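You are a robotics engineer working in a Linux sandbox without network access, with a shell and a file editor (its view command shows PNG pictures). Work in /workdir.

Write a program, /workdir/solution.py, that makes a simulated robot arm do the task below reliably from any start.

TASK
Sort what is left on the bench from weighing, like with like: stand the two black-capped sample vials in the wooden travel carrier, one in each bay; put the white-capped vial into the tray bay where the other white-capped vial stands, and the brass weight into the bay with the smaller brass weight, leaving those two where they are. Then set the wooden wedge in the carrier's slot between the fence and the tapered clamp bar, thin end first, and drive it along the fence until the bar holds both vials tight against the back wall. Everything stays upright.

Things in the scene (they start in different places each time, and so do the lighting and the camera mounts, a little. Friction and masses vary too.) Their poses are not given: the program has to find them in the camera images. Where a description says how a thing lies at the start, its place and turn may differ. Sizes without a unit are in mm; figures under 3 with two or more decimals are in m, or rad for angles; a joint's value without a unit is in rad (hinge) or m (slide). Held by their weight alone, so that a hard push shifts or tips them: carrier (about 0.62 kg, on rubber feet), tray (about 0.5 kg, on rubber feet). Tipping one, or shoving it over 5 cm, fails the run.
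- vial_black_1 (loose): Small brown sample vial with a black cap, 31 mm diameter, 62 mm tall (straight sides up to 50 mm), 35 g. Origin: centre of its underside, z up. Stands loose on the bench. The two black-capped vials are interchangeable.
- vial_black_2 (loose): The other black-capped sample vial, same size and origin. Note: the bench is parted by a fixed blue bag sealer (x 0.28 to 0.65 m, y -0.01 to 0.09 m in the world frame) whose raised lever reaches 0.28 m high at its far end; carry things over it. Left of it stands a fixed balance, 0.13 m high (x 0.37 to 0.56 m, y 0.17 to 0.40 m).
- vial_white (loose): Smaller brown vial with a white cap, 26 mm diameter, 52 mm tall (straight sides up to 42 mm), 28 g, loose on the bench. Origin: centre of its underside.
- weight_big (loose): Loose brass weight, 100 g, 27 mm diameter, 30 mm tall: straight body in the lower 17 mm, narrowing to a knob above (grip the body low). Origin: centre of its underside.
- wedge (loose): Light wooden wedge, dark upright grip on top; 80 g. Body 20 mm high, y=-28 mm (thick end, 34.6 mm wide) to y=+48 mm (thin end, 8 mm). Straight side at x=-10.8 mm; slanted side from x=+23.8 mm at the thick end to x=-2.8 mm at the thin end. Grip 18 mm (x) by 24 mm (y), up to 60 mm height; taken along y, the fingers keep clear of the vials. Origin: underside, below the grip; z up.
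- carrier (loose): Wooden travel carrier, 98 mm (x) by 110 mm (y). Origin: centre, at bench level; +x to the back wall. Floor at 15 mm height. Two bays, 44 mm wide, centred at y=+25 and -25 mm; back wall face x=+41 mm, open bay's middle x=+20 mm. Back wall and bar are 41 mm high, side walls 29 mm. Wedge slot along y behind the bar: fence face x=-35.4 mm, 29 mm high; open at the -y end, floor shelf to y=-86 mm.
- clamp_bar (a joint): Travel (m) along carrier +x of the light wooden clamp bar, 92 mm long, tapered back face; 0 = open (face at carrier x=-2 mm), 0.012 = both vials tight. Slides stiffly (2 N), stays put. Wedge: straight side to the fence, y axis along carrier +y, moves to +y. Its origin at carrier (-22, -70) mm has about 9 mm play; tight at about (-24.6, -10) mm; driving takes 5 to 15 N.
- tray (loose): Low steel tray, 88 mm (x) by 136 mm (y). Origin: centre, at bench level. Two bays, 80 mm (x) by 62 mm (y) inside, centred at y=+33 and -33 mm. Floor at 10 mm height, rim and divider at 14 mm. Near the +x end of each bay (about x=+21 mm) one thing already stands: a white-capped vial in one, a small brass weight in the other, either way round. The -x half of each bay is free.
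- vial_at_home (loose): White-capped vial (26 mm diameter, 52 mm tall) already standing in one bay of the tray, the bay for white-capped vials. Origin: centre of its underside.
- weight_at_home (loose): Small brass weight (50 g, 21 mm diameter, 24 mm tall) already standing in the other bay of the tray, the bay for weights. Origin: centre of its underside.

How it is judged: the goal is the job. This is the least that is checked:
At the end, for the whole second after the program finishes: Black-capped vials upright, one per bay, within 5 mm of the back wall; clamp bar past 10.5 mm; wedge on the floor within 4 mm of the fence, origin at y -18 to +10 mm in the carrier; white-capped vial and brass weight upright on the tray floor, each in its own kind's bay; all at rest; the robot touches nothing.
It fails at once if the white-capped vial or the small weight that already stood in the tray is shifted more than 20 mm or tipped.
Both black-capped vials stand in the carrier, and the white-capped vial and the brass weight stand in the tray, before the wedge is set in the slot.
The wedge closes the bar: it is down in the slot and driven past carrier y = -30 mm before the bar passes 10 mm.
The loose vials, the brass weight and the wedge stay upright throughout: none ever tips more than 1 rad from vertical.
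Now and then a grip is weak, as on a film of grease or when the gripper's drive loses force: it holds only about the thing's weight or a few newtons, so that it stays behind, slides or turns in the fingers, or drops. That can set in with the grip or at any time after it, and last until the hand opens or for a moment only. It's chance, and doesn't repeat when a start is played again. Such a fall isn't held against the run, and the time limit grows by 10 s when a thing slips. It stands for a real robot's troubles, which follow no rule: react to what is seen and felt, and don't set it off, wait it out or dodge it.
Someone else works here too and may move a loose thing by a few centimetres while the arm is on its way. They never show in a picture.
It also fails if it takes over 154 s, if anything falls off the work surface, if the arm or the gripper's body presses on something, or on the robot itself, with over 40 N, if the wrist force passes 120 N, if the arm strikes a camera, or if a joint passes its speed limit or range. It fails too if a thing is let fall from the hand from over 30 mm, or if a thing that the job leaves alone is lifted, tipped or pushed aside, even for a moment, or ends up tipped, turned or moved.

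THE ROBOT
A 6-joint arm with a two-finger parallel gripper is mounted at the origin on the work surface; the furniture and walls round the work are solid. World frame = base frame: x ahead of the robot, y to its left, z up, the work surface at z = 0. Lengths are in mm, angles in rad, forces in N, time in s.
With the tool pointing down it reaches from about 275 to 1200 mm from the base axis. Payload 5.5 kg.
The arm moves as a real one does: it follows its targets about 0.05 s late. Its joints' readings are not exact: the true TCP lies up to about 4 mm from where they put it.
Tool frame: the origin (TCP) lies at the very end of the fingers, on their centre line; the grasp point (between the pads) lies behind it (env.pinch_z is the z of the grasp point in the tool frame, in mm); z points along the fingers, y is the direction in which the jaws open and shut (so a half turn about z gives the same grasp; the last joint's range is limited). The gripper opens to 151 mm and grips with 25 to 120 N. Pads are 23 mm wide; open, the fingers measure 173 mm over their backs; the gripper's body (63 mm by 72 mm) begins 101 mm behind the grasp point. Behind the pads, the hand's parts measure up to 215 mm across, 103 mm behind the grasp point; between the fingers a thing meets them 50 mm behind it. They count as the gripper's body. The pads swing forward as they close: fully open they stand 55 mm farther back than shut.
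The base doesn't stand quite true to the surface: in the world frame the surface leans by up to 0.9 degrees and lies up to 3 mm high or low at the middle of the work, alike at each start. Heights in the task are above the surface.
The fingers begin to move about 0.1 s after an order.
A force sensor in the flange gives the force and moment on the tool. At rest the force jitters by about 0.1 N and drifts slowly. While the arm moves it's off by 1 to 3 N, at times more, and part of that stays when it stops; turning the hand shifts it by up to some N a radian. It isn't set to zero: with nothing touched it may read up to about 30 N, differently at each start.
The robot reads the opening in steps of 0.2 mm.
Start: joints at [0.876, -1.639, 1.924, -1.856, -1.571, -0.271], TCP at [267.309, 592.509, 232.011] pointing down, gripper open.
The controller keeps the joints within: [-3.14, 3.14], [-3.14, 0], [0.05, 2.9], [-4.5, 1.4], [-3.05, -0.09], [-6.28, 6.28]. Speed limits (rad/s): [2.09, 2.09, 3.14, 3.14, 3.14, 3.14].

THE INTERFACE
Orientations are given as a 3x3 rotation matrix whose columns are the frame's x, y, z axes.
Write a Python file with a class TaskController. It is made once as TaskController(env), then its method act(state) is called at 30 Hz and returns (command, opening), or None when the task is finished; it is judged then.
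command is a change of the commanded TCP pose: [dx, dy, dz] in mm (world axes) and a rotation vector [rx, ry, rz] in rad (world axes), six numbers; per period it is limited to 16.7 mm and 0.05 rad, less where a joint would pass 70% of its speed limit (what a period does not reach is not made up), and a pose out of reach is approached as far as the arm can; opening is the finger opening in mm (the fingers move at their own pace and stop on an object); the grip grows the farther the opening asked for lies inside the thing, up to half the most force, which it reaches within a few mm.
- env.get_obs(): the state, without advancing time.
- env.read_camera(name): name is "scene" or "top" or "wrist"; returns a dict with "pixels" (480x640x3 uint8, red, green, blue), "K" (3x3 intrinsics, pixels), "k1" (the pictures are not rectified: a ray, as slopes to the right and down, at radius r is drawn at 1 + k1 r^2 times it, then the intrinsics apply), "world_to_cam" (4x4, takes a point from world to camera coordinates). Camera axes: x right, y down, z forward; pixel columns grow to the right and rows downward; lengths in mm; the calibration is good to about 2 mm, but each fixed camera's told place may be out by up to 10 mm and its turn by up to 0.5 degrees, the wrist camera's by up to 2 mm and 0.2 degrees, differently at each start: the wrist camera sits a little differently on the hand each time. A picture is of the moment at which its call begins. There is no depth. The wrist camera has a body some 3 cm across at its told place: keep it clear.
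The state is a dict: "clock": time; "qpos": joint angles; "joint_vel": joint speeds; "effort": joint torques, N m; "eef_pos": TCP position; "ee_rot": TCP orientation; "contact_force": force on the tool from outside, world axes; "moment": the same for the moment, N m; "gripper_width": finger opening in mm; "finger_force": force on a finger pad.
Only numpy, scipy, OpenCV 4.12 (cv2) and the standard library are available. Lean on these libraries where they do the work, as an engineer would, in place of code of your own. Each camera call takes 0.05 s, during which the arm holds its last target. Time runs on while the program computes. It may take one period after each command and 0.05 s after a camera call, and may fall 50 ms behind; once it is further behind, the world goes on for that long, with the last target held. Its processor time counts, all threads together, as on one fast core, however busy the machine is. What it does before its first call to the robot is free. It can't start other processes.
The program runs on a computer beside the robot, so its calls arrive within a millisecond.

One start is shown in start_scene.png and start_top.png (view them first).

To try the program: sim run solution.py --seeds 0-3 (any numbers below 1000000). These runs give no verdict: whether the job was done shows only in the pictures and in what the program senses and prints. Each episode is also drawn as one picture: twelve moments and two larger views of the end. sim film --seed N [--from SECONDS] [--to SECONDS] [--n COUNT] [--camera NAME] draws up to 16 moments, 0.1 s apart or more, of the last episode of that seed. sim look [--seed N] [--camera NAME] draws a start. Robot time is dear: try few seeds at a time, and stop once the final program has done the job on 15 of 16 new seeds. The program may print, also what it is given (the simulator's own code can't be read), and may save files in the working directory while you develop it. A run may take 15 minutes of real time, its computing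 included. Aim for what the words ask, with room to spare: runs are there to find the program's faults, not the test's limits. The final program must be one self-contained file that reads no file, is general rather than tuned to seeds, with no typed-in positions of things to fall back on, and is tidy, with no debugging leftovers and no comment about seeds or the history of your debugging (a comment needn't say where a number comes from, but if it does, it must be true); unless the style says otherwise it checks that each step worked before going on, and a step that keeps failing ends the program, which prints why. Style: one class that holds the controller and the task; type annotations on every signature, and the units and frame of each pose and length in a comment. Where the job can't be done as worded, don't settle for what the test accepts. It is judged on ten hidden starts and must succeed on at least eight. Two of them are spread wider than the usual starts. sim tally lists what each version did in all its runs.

View /workdir/start_scene.png

View /workdir/start_top.png

```bash
cd /workdir; ls -la; sim --help; sim run --help; sim look --help; sim film --help; nproc; python3 -c "import matplotlib, PIL; print('ok')"
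```

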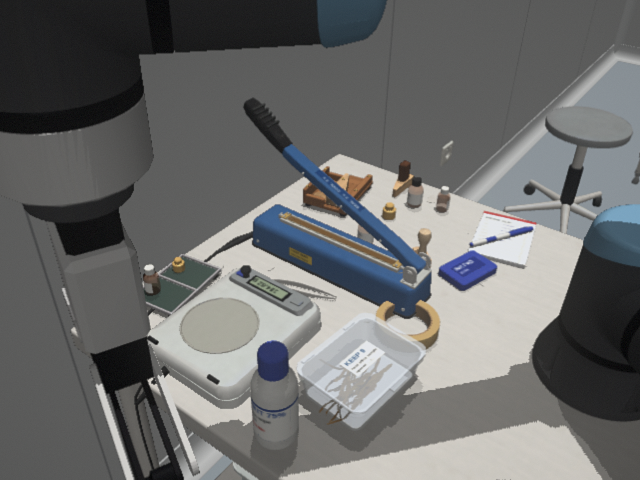

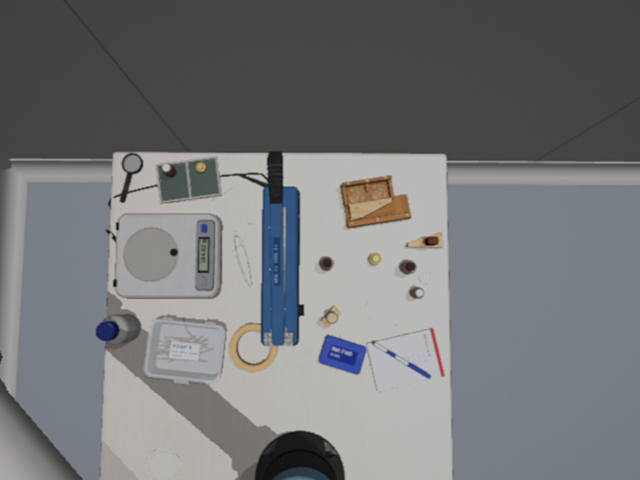

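```text
total 720
drwxr-xr-x  3 agent agent   4096 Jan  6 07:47 .
drwxr-xr-x 23 root  root    4096 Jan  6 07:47 ..
drwxr-xr-x  2 agent agent   4096 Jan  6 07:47 pics
-rw-r--r--  1 agent agent 411862 Jan  1  1970 start_scene.png
-rw-r--r--  1 agent agent 308598 Jan  1  1970 start_top.png
usage: sim [-h] {run,look,film,tally} ...

positional arguments:
  {run,look,film,tally}

options:
  -h, --help            show this help message and exit
usage: sim run [-h] [--seeds SEEDS] [--film] program

positional arguments:
  program

options:
  -h, --help     show this help message and exit
  --seeds SEEDS
  --film
usage: sim look [-h] [--seed SEED] [--camera CAMERA]

options:
  -h, --help       show this help message and exit
  --seed SEED
  --camera CAMERA
usage: sim film [-h] [--seed SEED] [--from START] [--to STOP] [--n N]
                [--camera CAMERA]

options:
  -h, --help       show this help message and exit
  --seed SEED
  --from START
  --to STOP
  --n N
  --camera CAMERA
4
Traceback (most recent call last):
  File "<string>", line 1, in <module>
    import matplotlib, PIL; print('ok')
    ^^^^^^^^^^^^^^^^^^^^^^
ModuleNotFoundError: No module named 'matplotlib'
```

```bash
cd /workdir; for s in 0 1 2 3 4 5 6 7 8 9 10 11; do sim look --seed $s --camera top; done; sim look --seed 0 --camera wrist; ls pics; python3 -c "import cv2,scipy,numpy,sys;print(cv2.__version__,scipy.__version__,numpy.__version__,sys.version)"; sim tally
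```

```text
picture: /workdir/pics/look_1.png
picture: /workdir/pics/look_2.png
picture: /workdir/pics/look_3.png
picture: /workdir/pics/look_4.png
picture: /workdir/pics/look_5.png
picture: /workdir/pics/look_6.png
picture: /workdir/pics/look_7.png
picture: /workdir/pics/look_8.png
picture: /workdir/pics/look_9.png
picture: /workdir/pics/look_10.png
picture: /workdir/pics/look_11.png
picture: /workdir/pics/look_12.png
picture: /workdir/pics/look_13.png
look_1.png
look_10.png
look_11.png
look_12.png
look_13.png
look_2.png
look_3.png
look_4.png
look_5.png
look_6.png
look_7.png
look_8.png
look_9.png
4.12.0 1.16.1 2.3.5 3.13.15 (main, Aug  5 2026, 12:25:43) [GCC 15.3.0]
no runs yet
```

```bash
cd /workdir; python3 -c "
import cv2,numpy as np
ims=[cv2.imread(f'pics/look_{i}.png') for i in range(1,13)]
print(ims[0].shape)
c=[cv2.resize(i[130:420,80:480],None,fx=1.5,fy=1.5,interpolation=cv2.INTER_CUBIC) for i in ims]
cv2.imwrite('m.png',np.vstack([np.hstack(c[i*3:i*3+3]) for i in range(4)]))"
```

View /workdir/m.png

View /workdir/pics/look_13.png

```text
(480, 640, 3)
```

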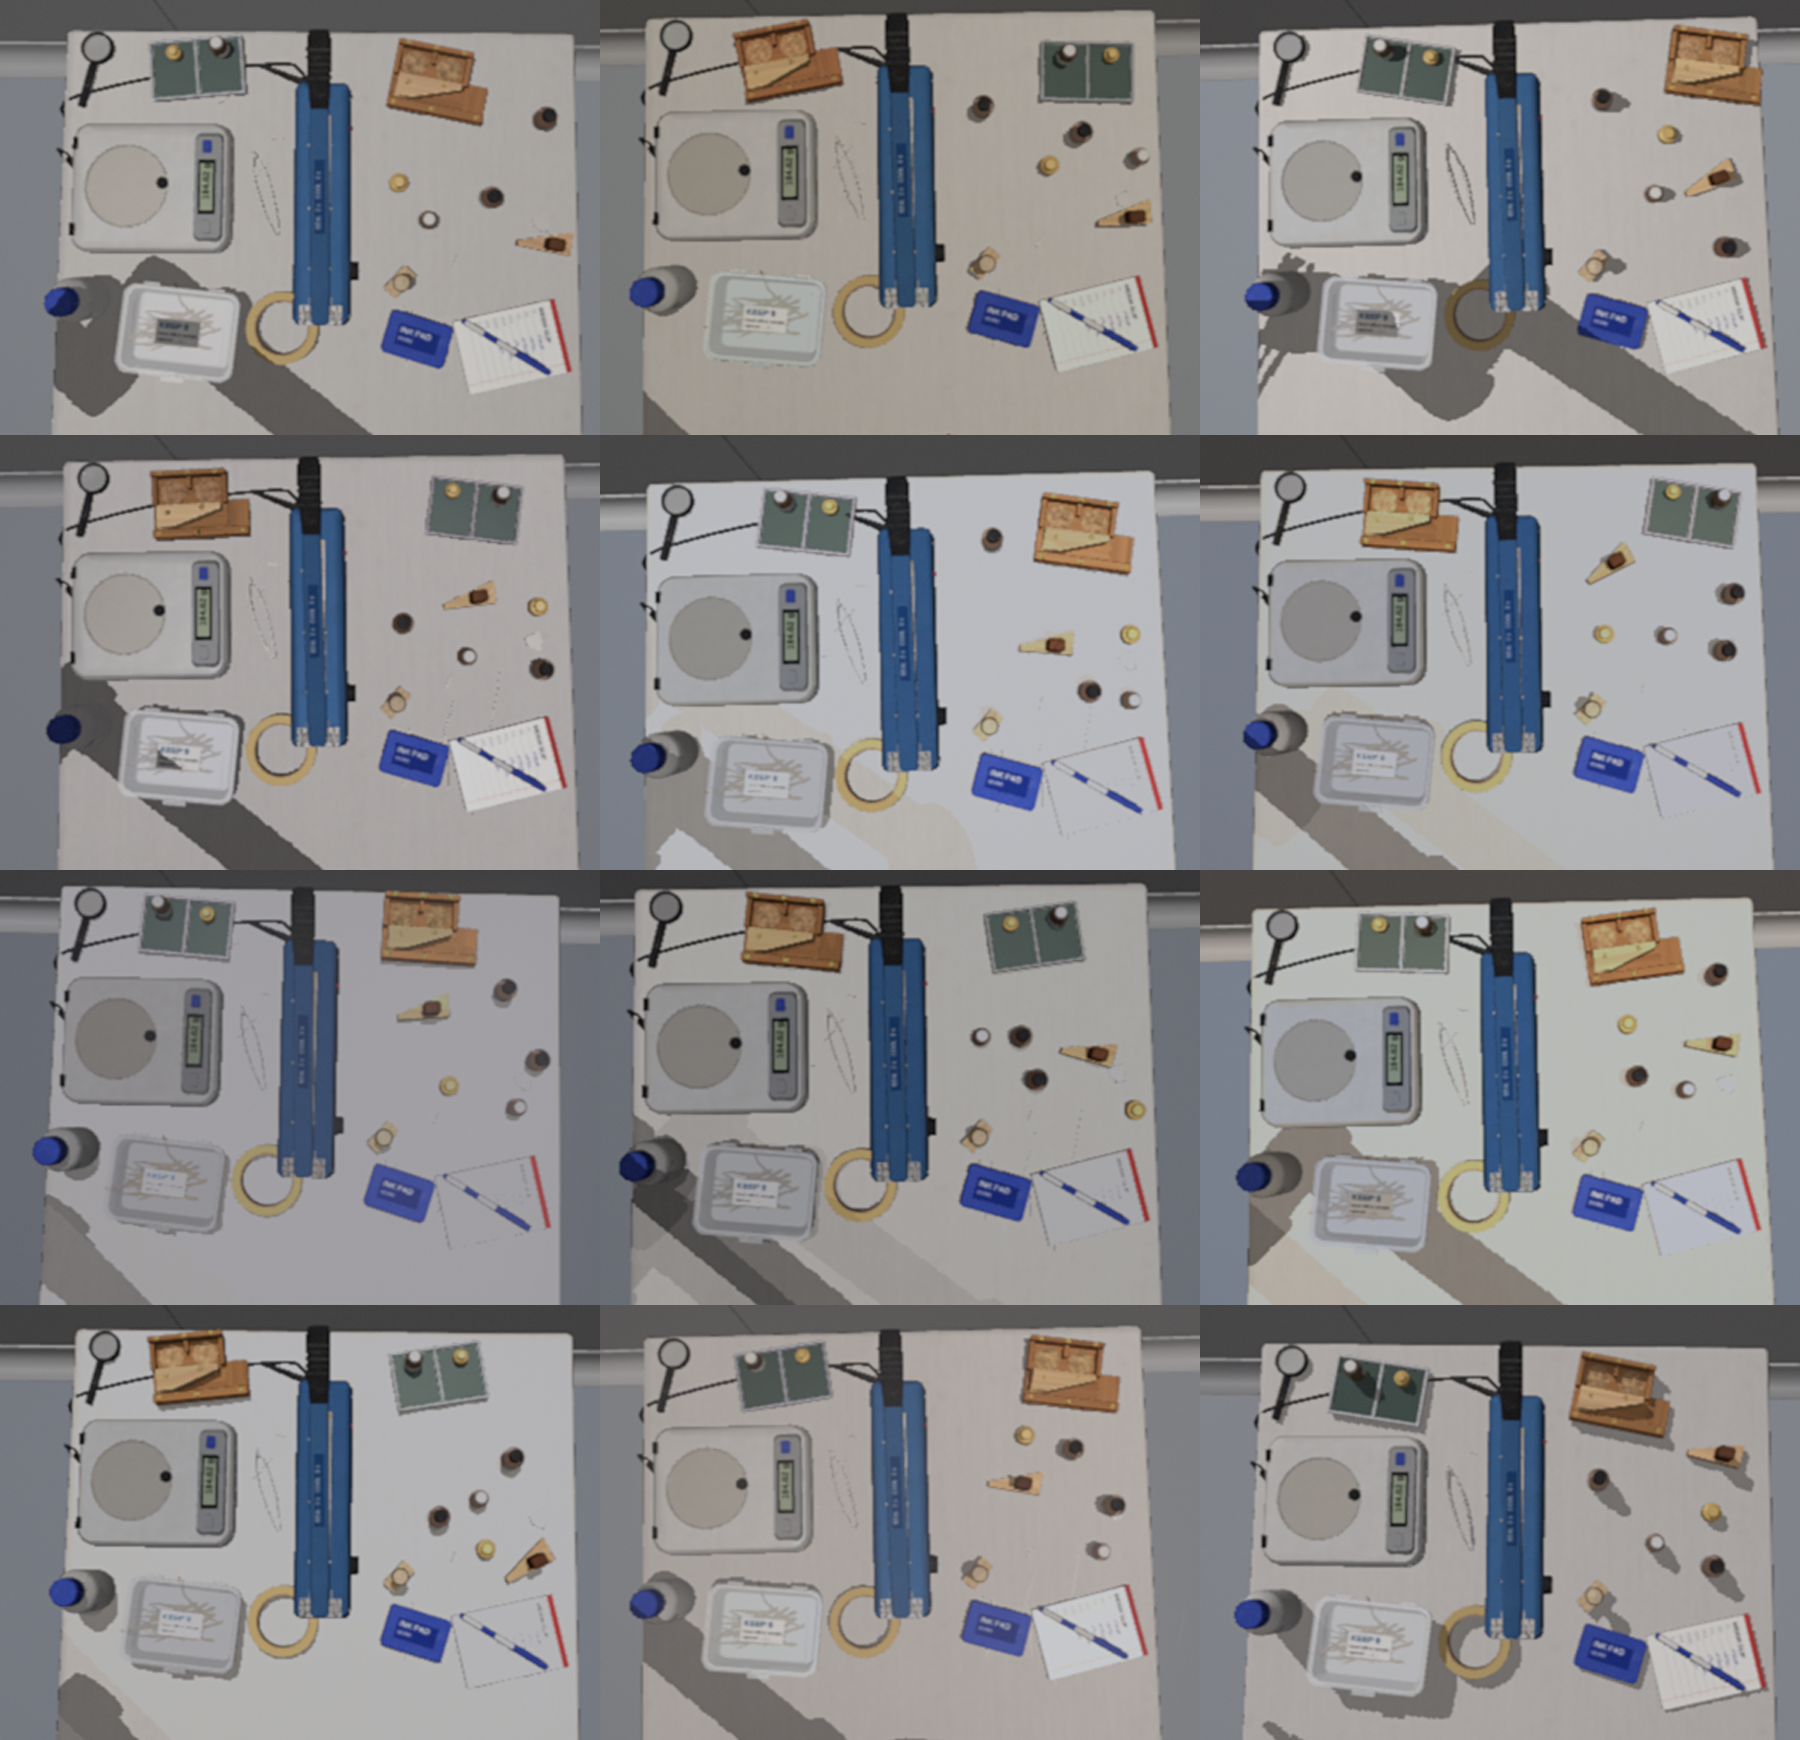

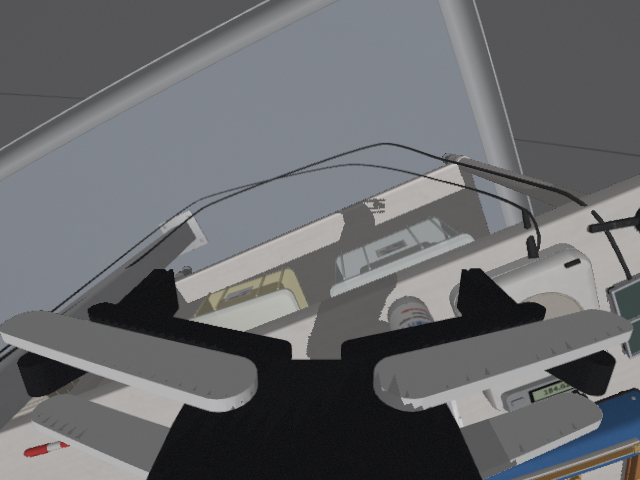

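```bash
cd /workdir; mkdir -p dev data; cat > dev/p0.py <<'E'
import numpy as np, pickle
np.set_printoptions(precision=3,suppress=True,linewidth=150)
class TaskController:
    def __init__(s,env):
        s.env=env; s.n=0
        print(env.pinch_z, [a for a in dir(env) if not a.startswith('_')])
        st=env.get_obs(); print(st)
        T=np.eye(4);T[:3,:3]=st['ee_rot'];T[:3,3]=st['eef_pos']
        for c in ['scene','top','wrist']:
            d=env.read_camera(c); print(c,d['K'],d['k1'],np.linalg.inv(d['world_to_cam']),sep='\n')
        print(np.linalg.inv(T)@np.linalg.inv(d['world_to_cam']))
    def act(s,st):
        s.n+=1
        if s.n>45: return None
        print(round(st['clock'],3),st['gripper_width'],st['eef_pos'],st['finger_force'])
        return np.zeros(6),0
E
sim run dev/p0.py --seeds 0
```

```text
seed 0: ran (2.95 s)
  peaks (forces smoothed over 0.04 s; joint_speed as a share of its limit): {'wrist_N': 0.26, 'joint_speed': 0.0}
  printed:
    -18.0 ['IKError', 'get_obs', 'pinch_z', 'read_camera']
    {'clock': 0.0, 'qpos': array([ 0.876, -1.639,  1.924, -1.856, -1.571, -0.271]), 'joint_vel': array([ 0.001, -0.   , -0.001, -0.001, -0.001,  0.   ]), 'effort': array([  0.727, -41.839, -46.965,  -4.508,   0.025,   0.004]), 'eef_pos': array([267.304, 592.478, 231.987]), 'ee_rot': array([[ 0.411,  0.912, -0.   ],
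           [ 0.912, -0.411, -0.   ],
           [-0.   , -0.   , -1.   ]]), 'contact_force': array([  3.902,   7.004, -11.7  ]), 'moment': array([ 0.165, -0.22 , -0.076]), 'finger_force': 0.0, 'gripper_width': 150.87599999999998}
    scene
    [[615.064   0.    314.249]
     [  0.    615.064 233.707]
     [  0.      0.      1.   ]]
    -0.014991881535471782
    [[ -0.841  -0.283   0.461 -26.741]
     [ -0.54    0.495  -0.681 738.587]
     [ -0.035  -0.821  -0.569 672.061]
     [  0.      0.      0.      1.   ]]
    top
    [[621.168   0.    311.007]
     [  0.    621.168 228.68 ]
     [  0.      0.      1.   ]]
    -0.0032863067733103907
    [[  -0.      -0.992    0.123  363.828]
     [  -1.       0.001    0.003    6.138]
     [  -0.003   -0.123   -0.992 1347.836]
     [   0.       0.       0.       1.   ]]
    wrist
    [[351.297   0.    320.513]
     [  0.    351.297 234.854]
     [  0.      0.      1.   ]]
    -0.04486425590445648
    [[  0.912  -0.39   -0.129 302.27 ]
     [ -0.411  -0.865  -0.288 668.877]
     [  0.      0.316  -0.949 455.619]
     [  0.      0.      0.      1.   ]]
    [[   0.001   -0.949   -0.315   84.011]
     [   1.       0.001    0.       0.458]
     [  -0.      -0.315    0.949 -223.635]
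     [   0.       0.       0.       1.   ]]
    0.15 150.87599999999998 [267.297 592.522 232.036] 0.0
    0.183 150.87599999999998 [267.302 592.537 232.056] 0.0
    0.217 150.87599999999998 [267.302 592.49  231.964] 0.0
    0.25 150.87599999999998 [267.282 592.517 232.051] 0.0
    0.283 147.90599999999998 [267.3   592.526 232.045] 0.0
    0.317 144.54 [267.304 592.522 231.984] 0.0
    0.35 140.778 [267.322 592.512 232.018] 0.0
    0.383 136.62 [267.301 592.516 231.992] 0.0
    0.417 131.868 [267.275 592.483 231.995] 0.0
    0.45 126.918 [267.315 592.517 232.014] 0.0
    0.483 121.572 [267.294 592.513 232.004] 0.0
    0.517 115.82999999999998 [267.32  592.526 232.018] 0.0
    0.55 109.692 [267.337 592.504 232.042] 0.0
    0.583 103.356 [267.303 592.542 232.037] 0.0
    0.617 96.62399999999998 [267.285 592.508 231.998] 0.0
    0.65 89.496 [267.321 592.523 231.983] 0.0
    0.683 83.358 [267.32  592.486 231.985] 0.0
    0.717 77.814 [267.271 592.518 232.037] 0.0
    0.75 72.46799999999999 [267.315 592.488 232.004] 0.0
    0.783 67.122 [267.296 592.486 231.998] 0.0
    0.817 61.775999999999996 [267.303 592.491 232.007] 0.0
    0.85 56.42999999999999 [267.299 592.497 231.984] 0.0
    0.883 51.083999999999996 [267.303 592.532 232.013] 0.0
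    0.917 45.73799999999999 [267.28  592.537 232.026] 0.0
    0.95 40.589999999999996 [267.297 592.537 232.05 ] 0.0
    0.983 35.244 [267.319 592.475 232.003] 0.0
    1.017 29.897999999999996 [267.319 592.501 232.007] 0.0
    1.05 24.551999999999996 [267.278 592.511 231.986] 0.0
    1.083 19.205999999999996 [267.3   592.49  231.971] 0.0
    1.117 13.86 [267.297 592.538 232.016] 0.0
    1.15 8.514 [267.281 592.499 232.   ] 0.0
    1.183 3.1679999999999997 [267.289 592.487 231.993] 0.0
    1.217 0.39599999999999996 [267.31  592.485 232.003] 0.0
    1.25 0.0 [267.299 592.505 231.993] 0.0
    1.283 0.0 [267.274 592.509 231.986] 0.0
    1.317 0.0 [267.29  592.481 231.984] 0.0
    1.35 0.0 [267.307 592.525 232.011] 0.0
    1.383 0.0 [267.296 592.521 232.035] 0.0
    1.417 0.0 [267.288 592.544 232.047] 0.0
    1.45 0.0 [267.327 592.514 232.009] 0.0
    1.483 0.0 [267.309 592.506 231.983] 0.0
    1.517 0.0 [267.314 592.475 231.951] 0.0
    1.55 -0.0 [267.331 592.516 232.035] 0.0
    1.583 0.0 [267.312 592.498 232.013] 0.0
    1.617 -0.0 [267.303 592.491 231.981] 0.0
seed 0 drawn, picture: /workdir/pics/film_1_0.png
1 run
```

```bash
cd /workdir; cat > dev/base.py <<'E'
import numpy as np, pickle, cv2, os, time
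from scipy.spatial.transform import Rotation as Rot
np.set_printoptions(precision=2,suppress=True,linewidth=150)
def down(a): return np.array([[np.cos(a),np.sin(a),0],[np.sin(a),-np.cos(a),0],[0,0,-1.]])
class TaskController:
    def __init__(s,env):
        s.env=env; s.st=env.get_obs(); s.p=s.st['eef_pos'].copy(); s.R=s.st['ee_rot'].copy(); s.op=151.; s.g=s.run(); s.shots=[]
        s.yaw=np.arctan2(s.R[1,0],s.R[0,0])
    def act(s,st):
        s.st=st
        try: return next(s.g)
        except StopIteration:
            n=len(os.listdir('/workdir/data')); tag=int(s.shots[0]['K'][0,0]*1000)
            pickle.dump(s.shots,open(f'/workdir/data/{TAG}_{tag}.pkl','wb')); print('saved',tag); return None
    def to(s,p,R):
        c=np.r_[p-s.p,Rot.from_matrix(R@s.R.T).as_rotvec()]; s.p=np.array(p,float); s.R=R; return c,s.op
    def move(s,p,yaw,v=400,w=8):
        p=np.array(p,float);p0=s.p.copy();y0=s.yaw
        T=max(1.6*np.linalg.norm(p-p0)/v,1.6*abs(yaw-y0)/1.3,.4); n=int(T*30)+1
        for i in range(1,n+1):
            u=(1-np.cos(np.pi*i/n))/2
            yield s.to(p0+u*(p-p0),down(y0+u*(yaw-y0)))
        s.yaw=yaw
        for i in range(w): yield s.to(s.p,s.R)
    def shot(s,c):
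        st=s.env.get_obs(); d=dict(s.env.read_camera(c)); d['name']=c; d['st']=st; s.shots.append(d)
        if c=='wrist': print(round(st['clock'],2),s.p,st['eef_pos']-s.p,st['qpos'],st['contact_force'])
E
cat dev/base.py > dev/p1.py; cat >> dev/p1.py <<'E'
    def run(s):
        s.shot('top'); s.shot('scene')
        yield from s.move([300,550,340],s.yaw,w=0)
        yield from s.move([600,220,340],0); s.shot('wrist')
        yield from s.move([620,230,150],0); s.shot('wrist')
        s.op=60
        yield from s.move([620,230,100],np.pi/2); s.shot('wrist')
        yield from s.move([620,230,100],0); s.shot('wrist')
        yield from s.move([600,220,340],0,w=0)
        s.op=151
        yield from s.move([540,-170,340],0); s.shot('wrist')
        yield from s.move([500,-190,200],0); s.shot('wrist')
        yield from s.move([440,-190,110],0); s.shot('wrist')
        yield from s.move([610,-190,110],0); s.shot('wrist')
        s.op=60
        yield from s.move([610,-190,110],-np.pi/2); s.shot('wrist')
        s.op=30
        yield from s.move([470,-170,110],-np.pi/2); s.shot('wrist')
        s.op=0
        yield from s.move([470,-190,110],-np.pi); s.shot('wrist')
TAG='a'
E
sim run dev/p1.py --seeds 0-1; ls data
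```

```text
seed 0: ran (20.55 s)
  peaks (forces smoothed over 0.04 s; joint_speed as a share of its limit): {'wrist_N': 4.69, 'joint_speed': 0.41}
  printed:
    2.67 [600. 220. 340.] [0.03 0.02 0.02] [ 0.08 -1.69  1.78 -1.66 -1.57  0.08] [ 11.68  -0.26 -12.  ]
    3.75 [620. 230. 150.] [-0.   -0.01  0.01] [ 0.09 -1.57  2.01 -2.01 -1.57  0.09] [ 11.62  -0.46 -12.59]
    6.0 [620. 230. 100.] [0.02 0.06 0.04] [ 0.09 -1.52  2.06 -2.11 -1.57 -1.48] [ -0.19   7.08 -11.58]
    8.25 [620. 230. 100.] [-0.02  0.04 -0.02] [ 0.09 -1.52  2.06 -2.11 -1.57  0.09] [ 11.86  -0.55 -11.32]
    11.13 [ 540. -170.  340.] [0.02 0.01 0.  ] [-0.62 -1.82  1.88 -1.63 -1.57 -0.62] [ 11.85  -0.35 -12.44]
    12.05 [ 500. -190.  200.] [0.   0.03 0.02] [-0.69 -1.83  2.14 -1.88 -1.57 -0.69] [ 12.06  -0.47 -12.25]
    12.8 [ 440. -190.  110.] [-0.03  0.04 -0.01] [-0.78 -1.88  2.34 -2.04 -1.57 -0.78] [ 12.04   0.09 -11.82]
    13.82 [ 610. -190.  110.] [0.04 0.06 0.01] [-0.58 -1.57  2.09 -2.09 -1.57 -0.58] [ 12.04  -0.99 -12.03]
    16.07 [ 610. -190.  110.] [-0.    0.04  0.03] [-0.58 -1.57  2.09 -2.09 -1.57  0.99] [  3.75 -12.75 -12.32]
    16.95 [ 470. -170.  110.] [-0.02  0.03  0.04] [-0.7  -1.83  2.31 -2.05 -1.57  0.87] [  4.75 -13.16 -12.16]
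    19.2 [ 470. -190.  110.] [0.   0.01 0.04] [-0.73 -1.82  2.3  -2.05 -1.57  2.41] [ -7.47  -5.62 -12.06]
    saved 621167
seed 1: ran (20.55 s)
  peaks (forces smoothed over 0.04 s; joint_speed as a share of its limit): {'wrist_N': 4.68, 'joint_speed': 0.41}
  printed:
    2.67 [600. 220. 340.] [ 0.03 -0.05 -0.01] [ 0.08 -1.69  1.78 -1.66 -1.57  0.08] [-6.77 -6.61 -3.3 ]
    3.75 [620. 230. 150.] [ 0.   -0.01  0.01] [ 0.09 -1.57  2.01 -2.01 -1.57  0.09] [-5.92 -6.92 -3.66]
    6.0 [620. 230. 100.] [ 0.01 -0.01  0.03] [ 0.09 -1.52  2.06 -2.11 -1.57 -1.48] [ 2.55 -4.87 -2.32]
    8.25 [620. 230. 100.] [-0.01 -0.01 -0.03] [ 0.09 -1.52  2.06 -2.11 -1.57  0.09] [-5.87 -7.77 -2.4 ]
    11.13 [ 540. -170.  340.] [-0.02 -0.02 -0.  ] [-0.62 -1.82  1.88 -1.63 -1.57 -0.62] [-5.93 -6.68 -3.22]
    12.05 [ 500. -190.  200.] [-0.   -0.01 -0.01] [-0.69 -1.83  2.14 -1.88 -1.57 -0.69] [-6.17 -7.69 -2.82]
    12.8 [ 440. -190.  110.] [-0.01 -0.02 -0.01] [-0.78 -1.88  2.34 -2.04 -1.57 -0.78] [-6.66 -6.87 -2.61]
    13.82 [ 610. -190.  110.] [ 0.02 -0.01 -0.01] [-0.58 -1.57  2.09 -2.09 -1.57 -0.58] [-6.33 -7.13 -3.58]
    16.07 [ 610. -190.  110.] [ 0.01 -0.01  0.01] [-0.58 -1.57  2.09 -2.09 -1.57  0.99] [-9.89  2.26 -3.4 ]
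    16.95 [ 470. -170.  110.] [-0.04 -0.02  0.04] [-0.7  -1.83  2.31 -2.05 -1.57  0.87] [-9.18  1.85 -3.  ]
    19.2 [ 470. -190.  110.] [ 0.   -0.02 -0.01] [-0.73 -1.82  2.3  -2.06 -1.57  2.41] [ 0.42  4.39 -2.78]
    saved 621167
seed 0 drawn, picture: /workdir/pics/film_3_0.png
seed 1 drawn, picture: /workdir/pics/film_3_1.png
2 run
a_621167.pkl
```

```bash
cd /workdir; sed -i "s/tag=int(s.shots\[0\]\['K'\]\[0,0\]\*1000)/tag=int(abs(s.shots[0]['world_to_cam'][0,3])*1000)/" dev/base.py; cat > dev/show.py <<'E'
import pickle,sys,cv2,numpy as np
S=pickle.load(open(sys.argv[1],'rb')); idx=[int(a) for a in sys.argv[2].split(',')]
ims=[S[i]['pixels'][...,::-1] for i in idx]
while len(ims)%3: ims.append(ims[0]*0)
cv2.imwrite('m.png',np.vstack([np.hstack(ims[i:i+3]) for i in range(0,len(ims),3)]))
E
python3 dev/show.py data/a_621167.pkl 0,2,3,4,5,6,7,8,9,10,11,12
```

View /workdir/m.png

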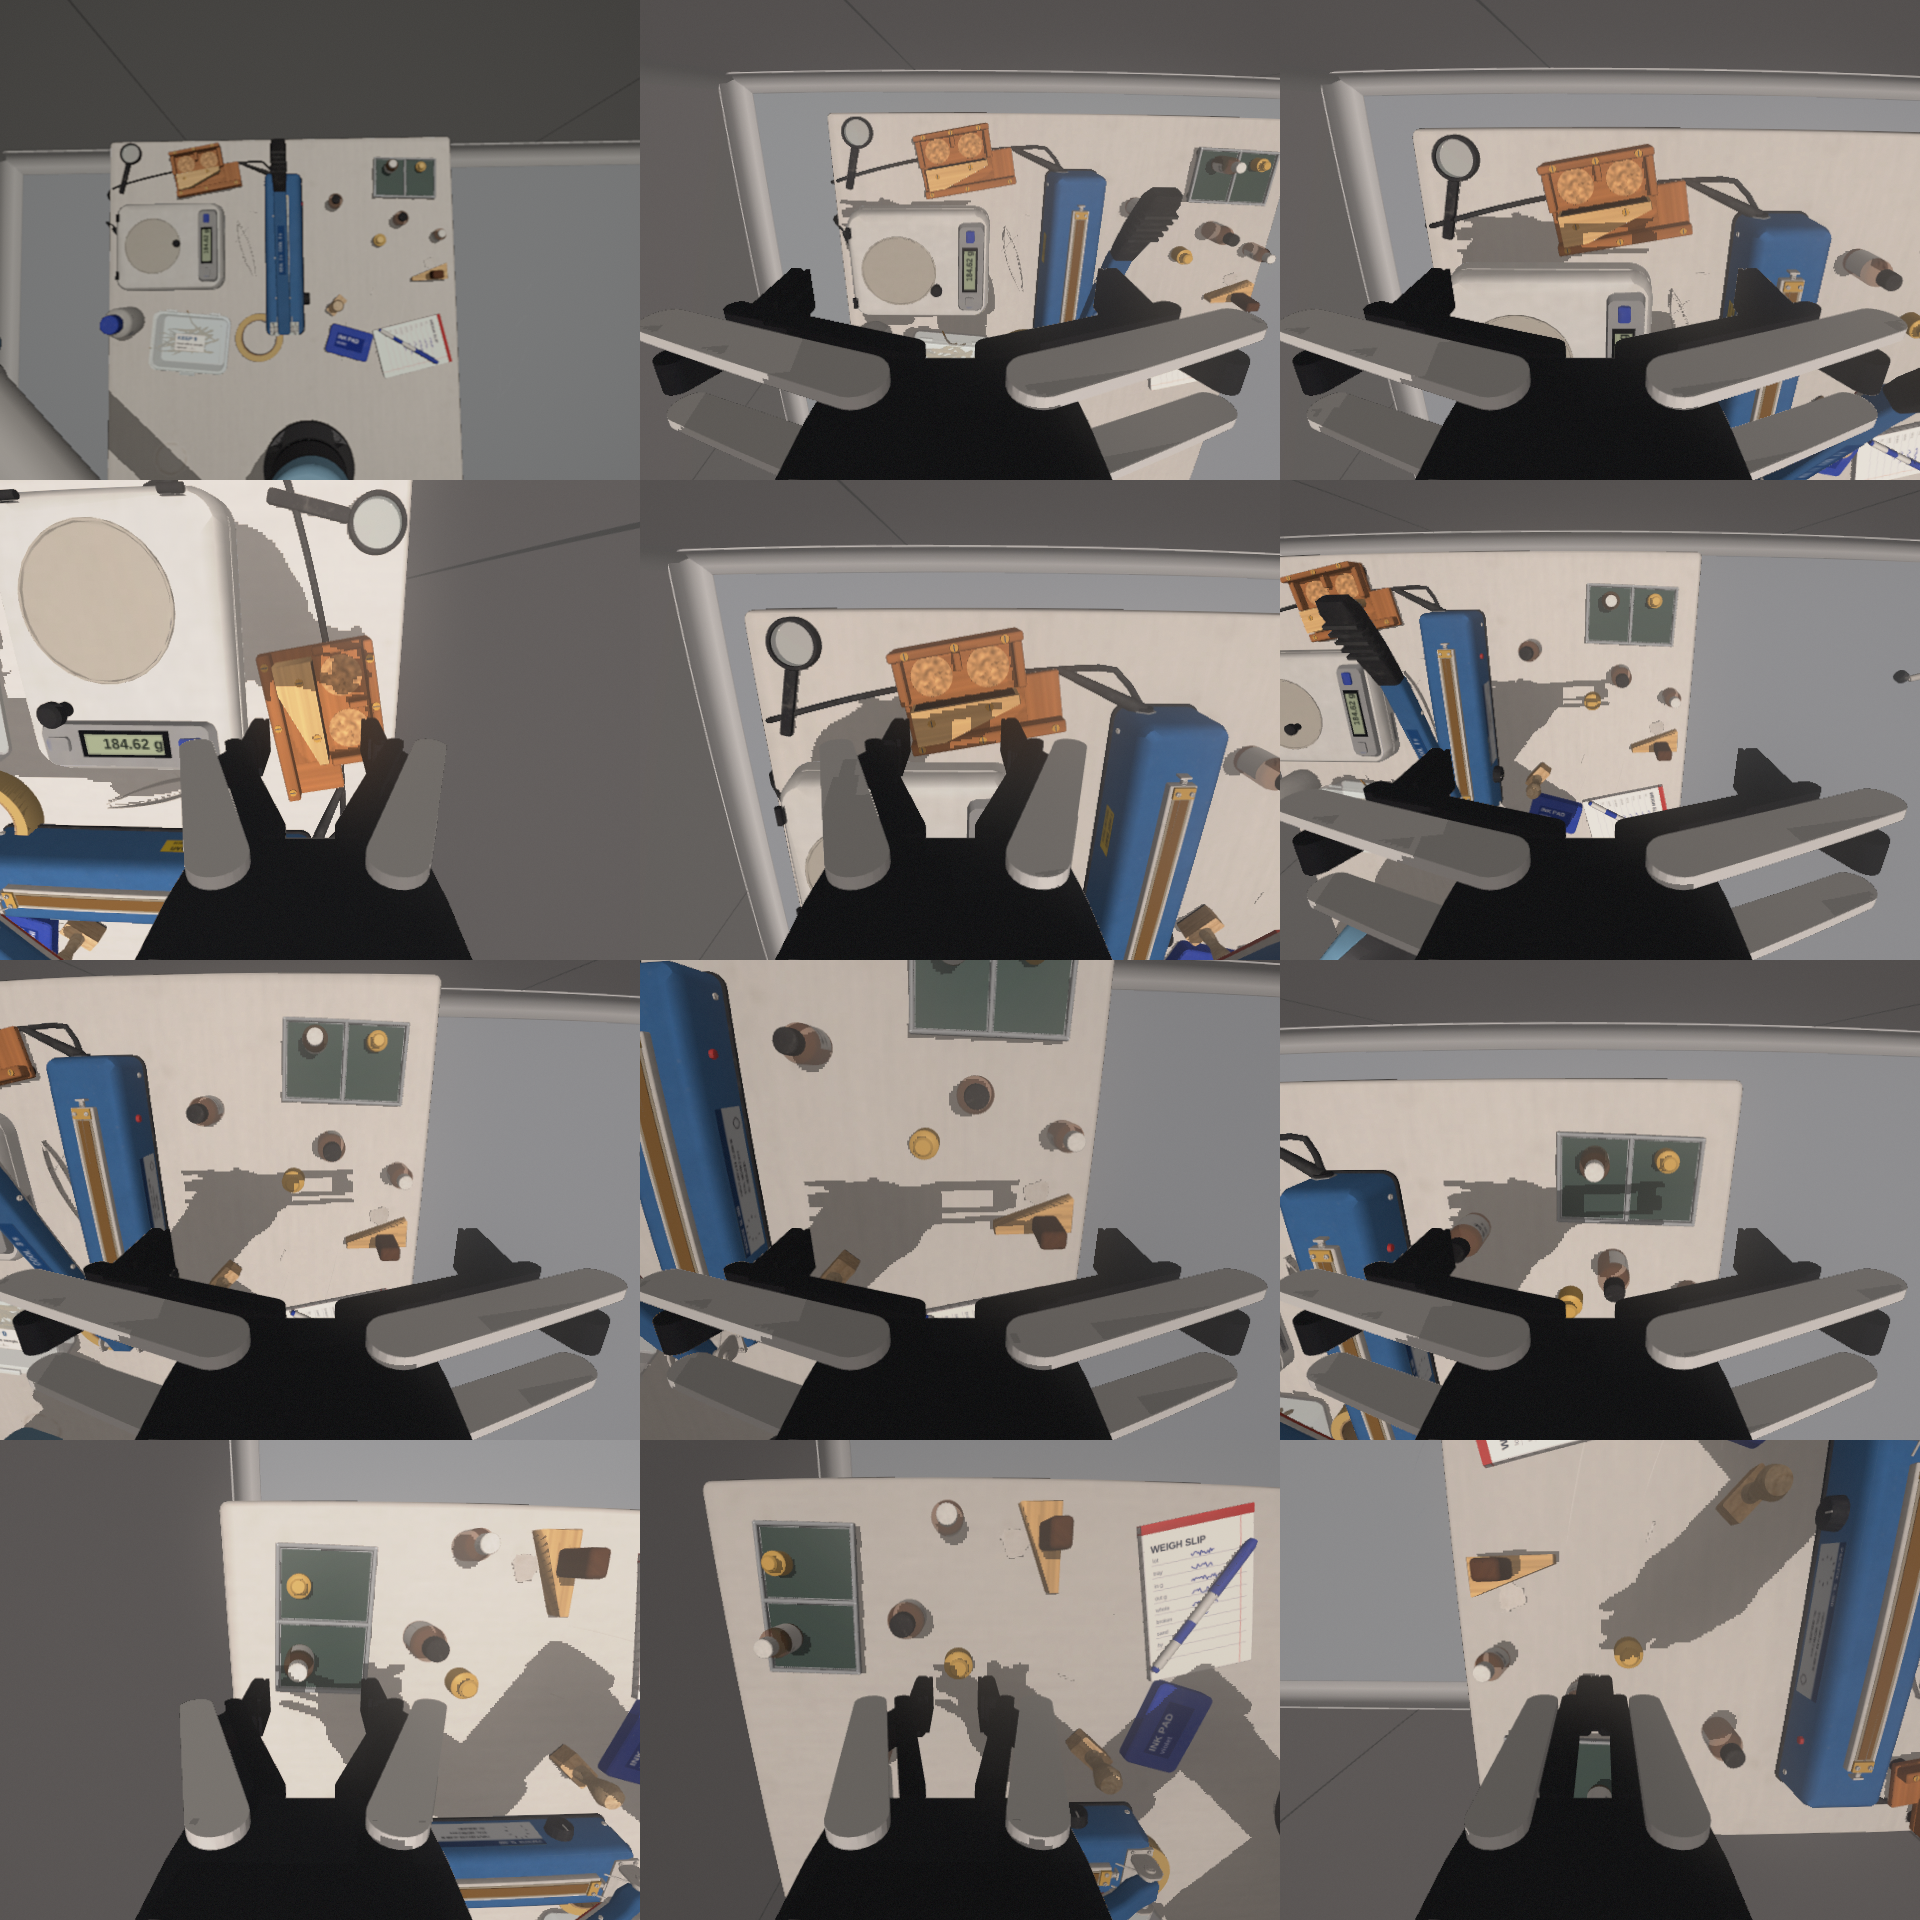

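```bash
cd /workdir; cat > dev/u.py <<'E'
import pickle,sys,cv2,numpy as np
np.set_printoptions(precision=2,suppress=True,linewidth=150)
def proj(d,P):
    P=np.asarray(P,float);T=d['world_to_cam'];c=P@T[:3,:3].T+T[:3,3];n=c[...,:2]/c[...,2:];n=n*(1+d['k1']*(n**2).sum(-1,keepdims=True))
    return n*[d['K'][0,0],d['K'][1,1]]+d['K'][:2,2]
def ortho(d,c,z,half=80,res=.25,yaw=0):
    a=np.arange(-half,half,res);X,Y=np.meshgrid(-a,-a,indexing='ij')
    cs,sn=np.cos(yaw),np.sin(yaw)
    uv=proj(d,np.stack([c[0]+cs*X-sn*Y,c[1]+sn*X+cs*Y,X*0+z],-1)).astype('f4')
    return cv2.remap(d['pixels'][...,::-1],uv[...,0],uv[...,1],cv2.INTER_CUBIC)
def tile(ims,n):
    ims=list(ims)
    while len(ims)%n: ims.append(ims[0]*0)
    return np.vstack([np.hstack(ims[i:i+n]) for i in range(0,len(ims),n)])
E
cat > dev/t.py <<'E'
from u import *
S=pickle.load(open('data/a_621167.pkl','rb'))
def crop(i,x,y,r=100): return cv2.resize(cv2.getRectSubPix(S[i]['pixels'][...,::-1].copy(),(2*r,2*r),(x,y)),(900,900),interpolation=cv2.INTER_CUBIC)
cv2.imwrite('m.png',tile([crop(5,335,210),crop(4,320,235),crop(8,370,170,110),crop(11,300,110,110)],2))
E
python3 dev/t.py
```

View /workdir/m.png

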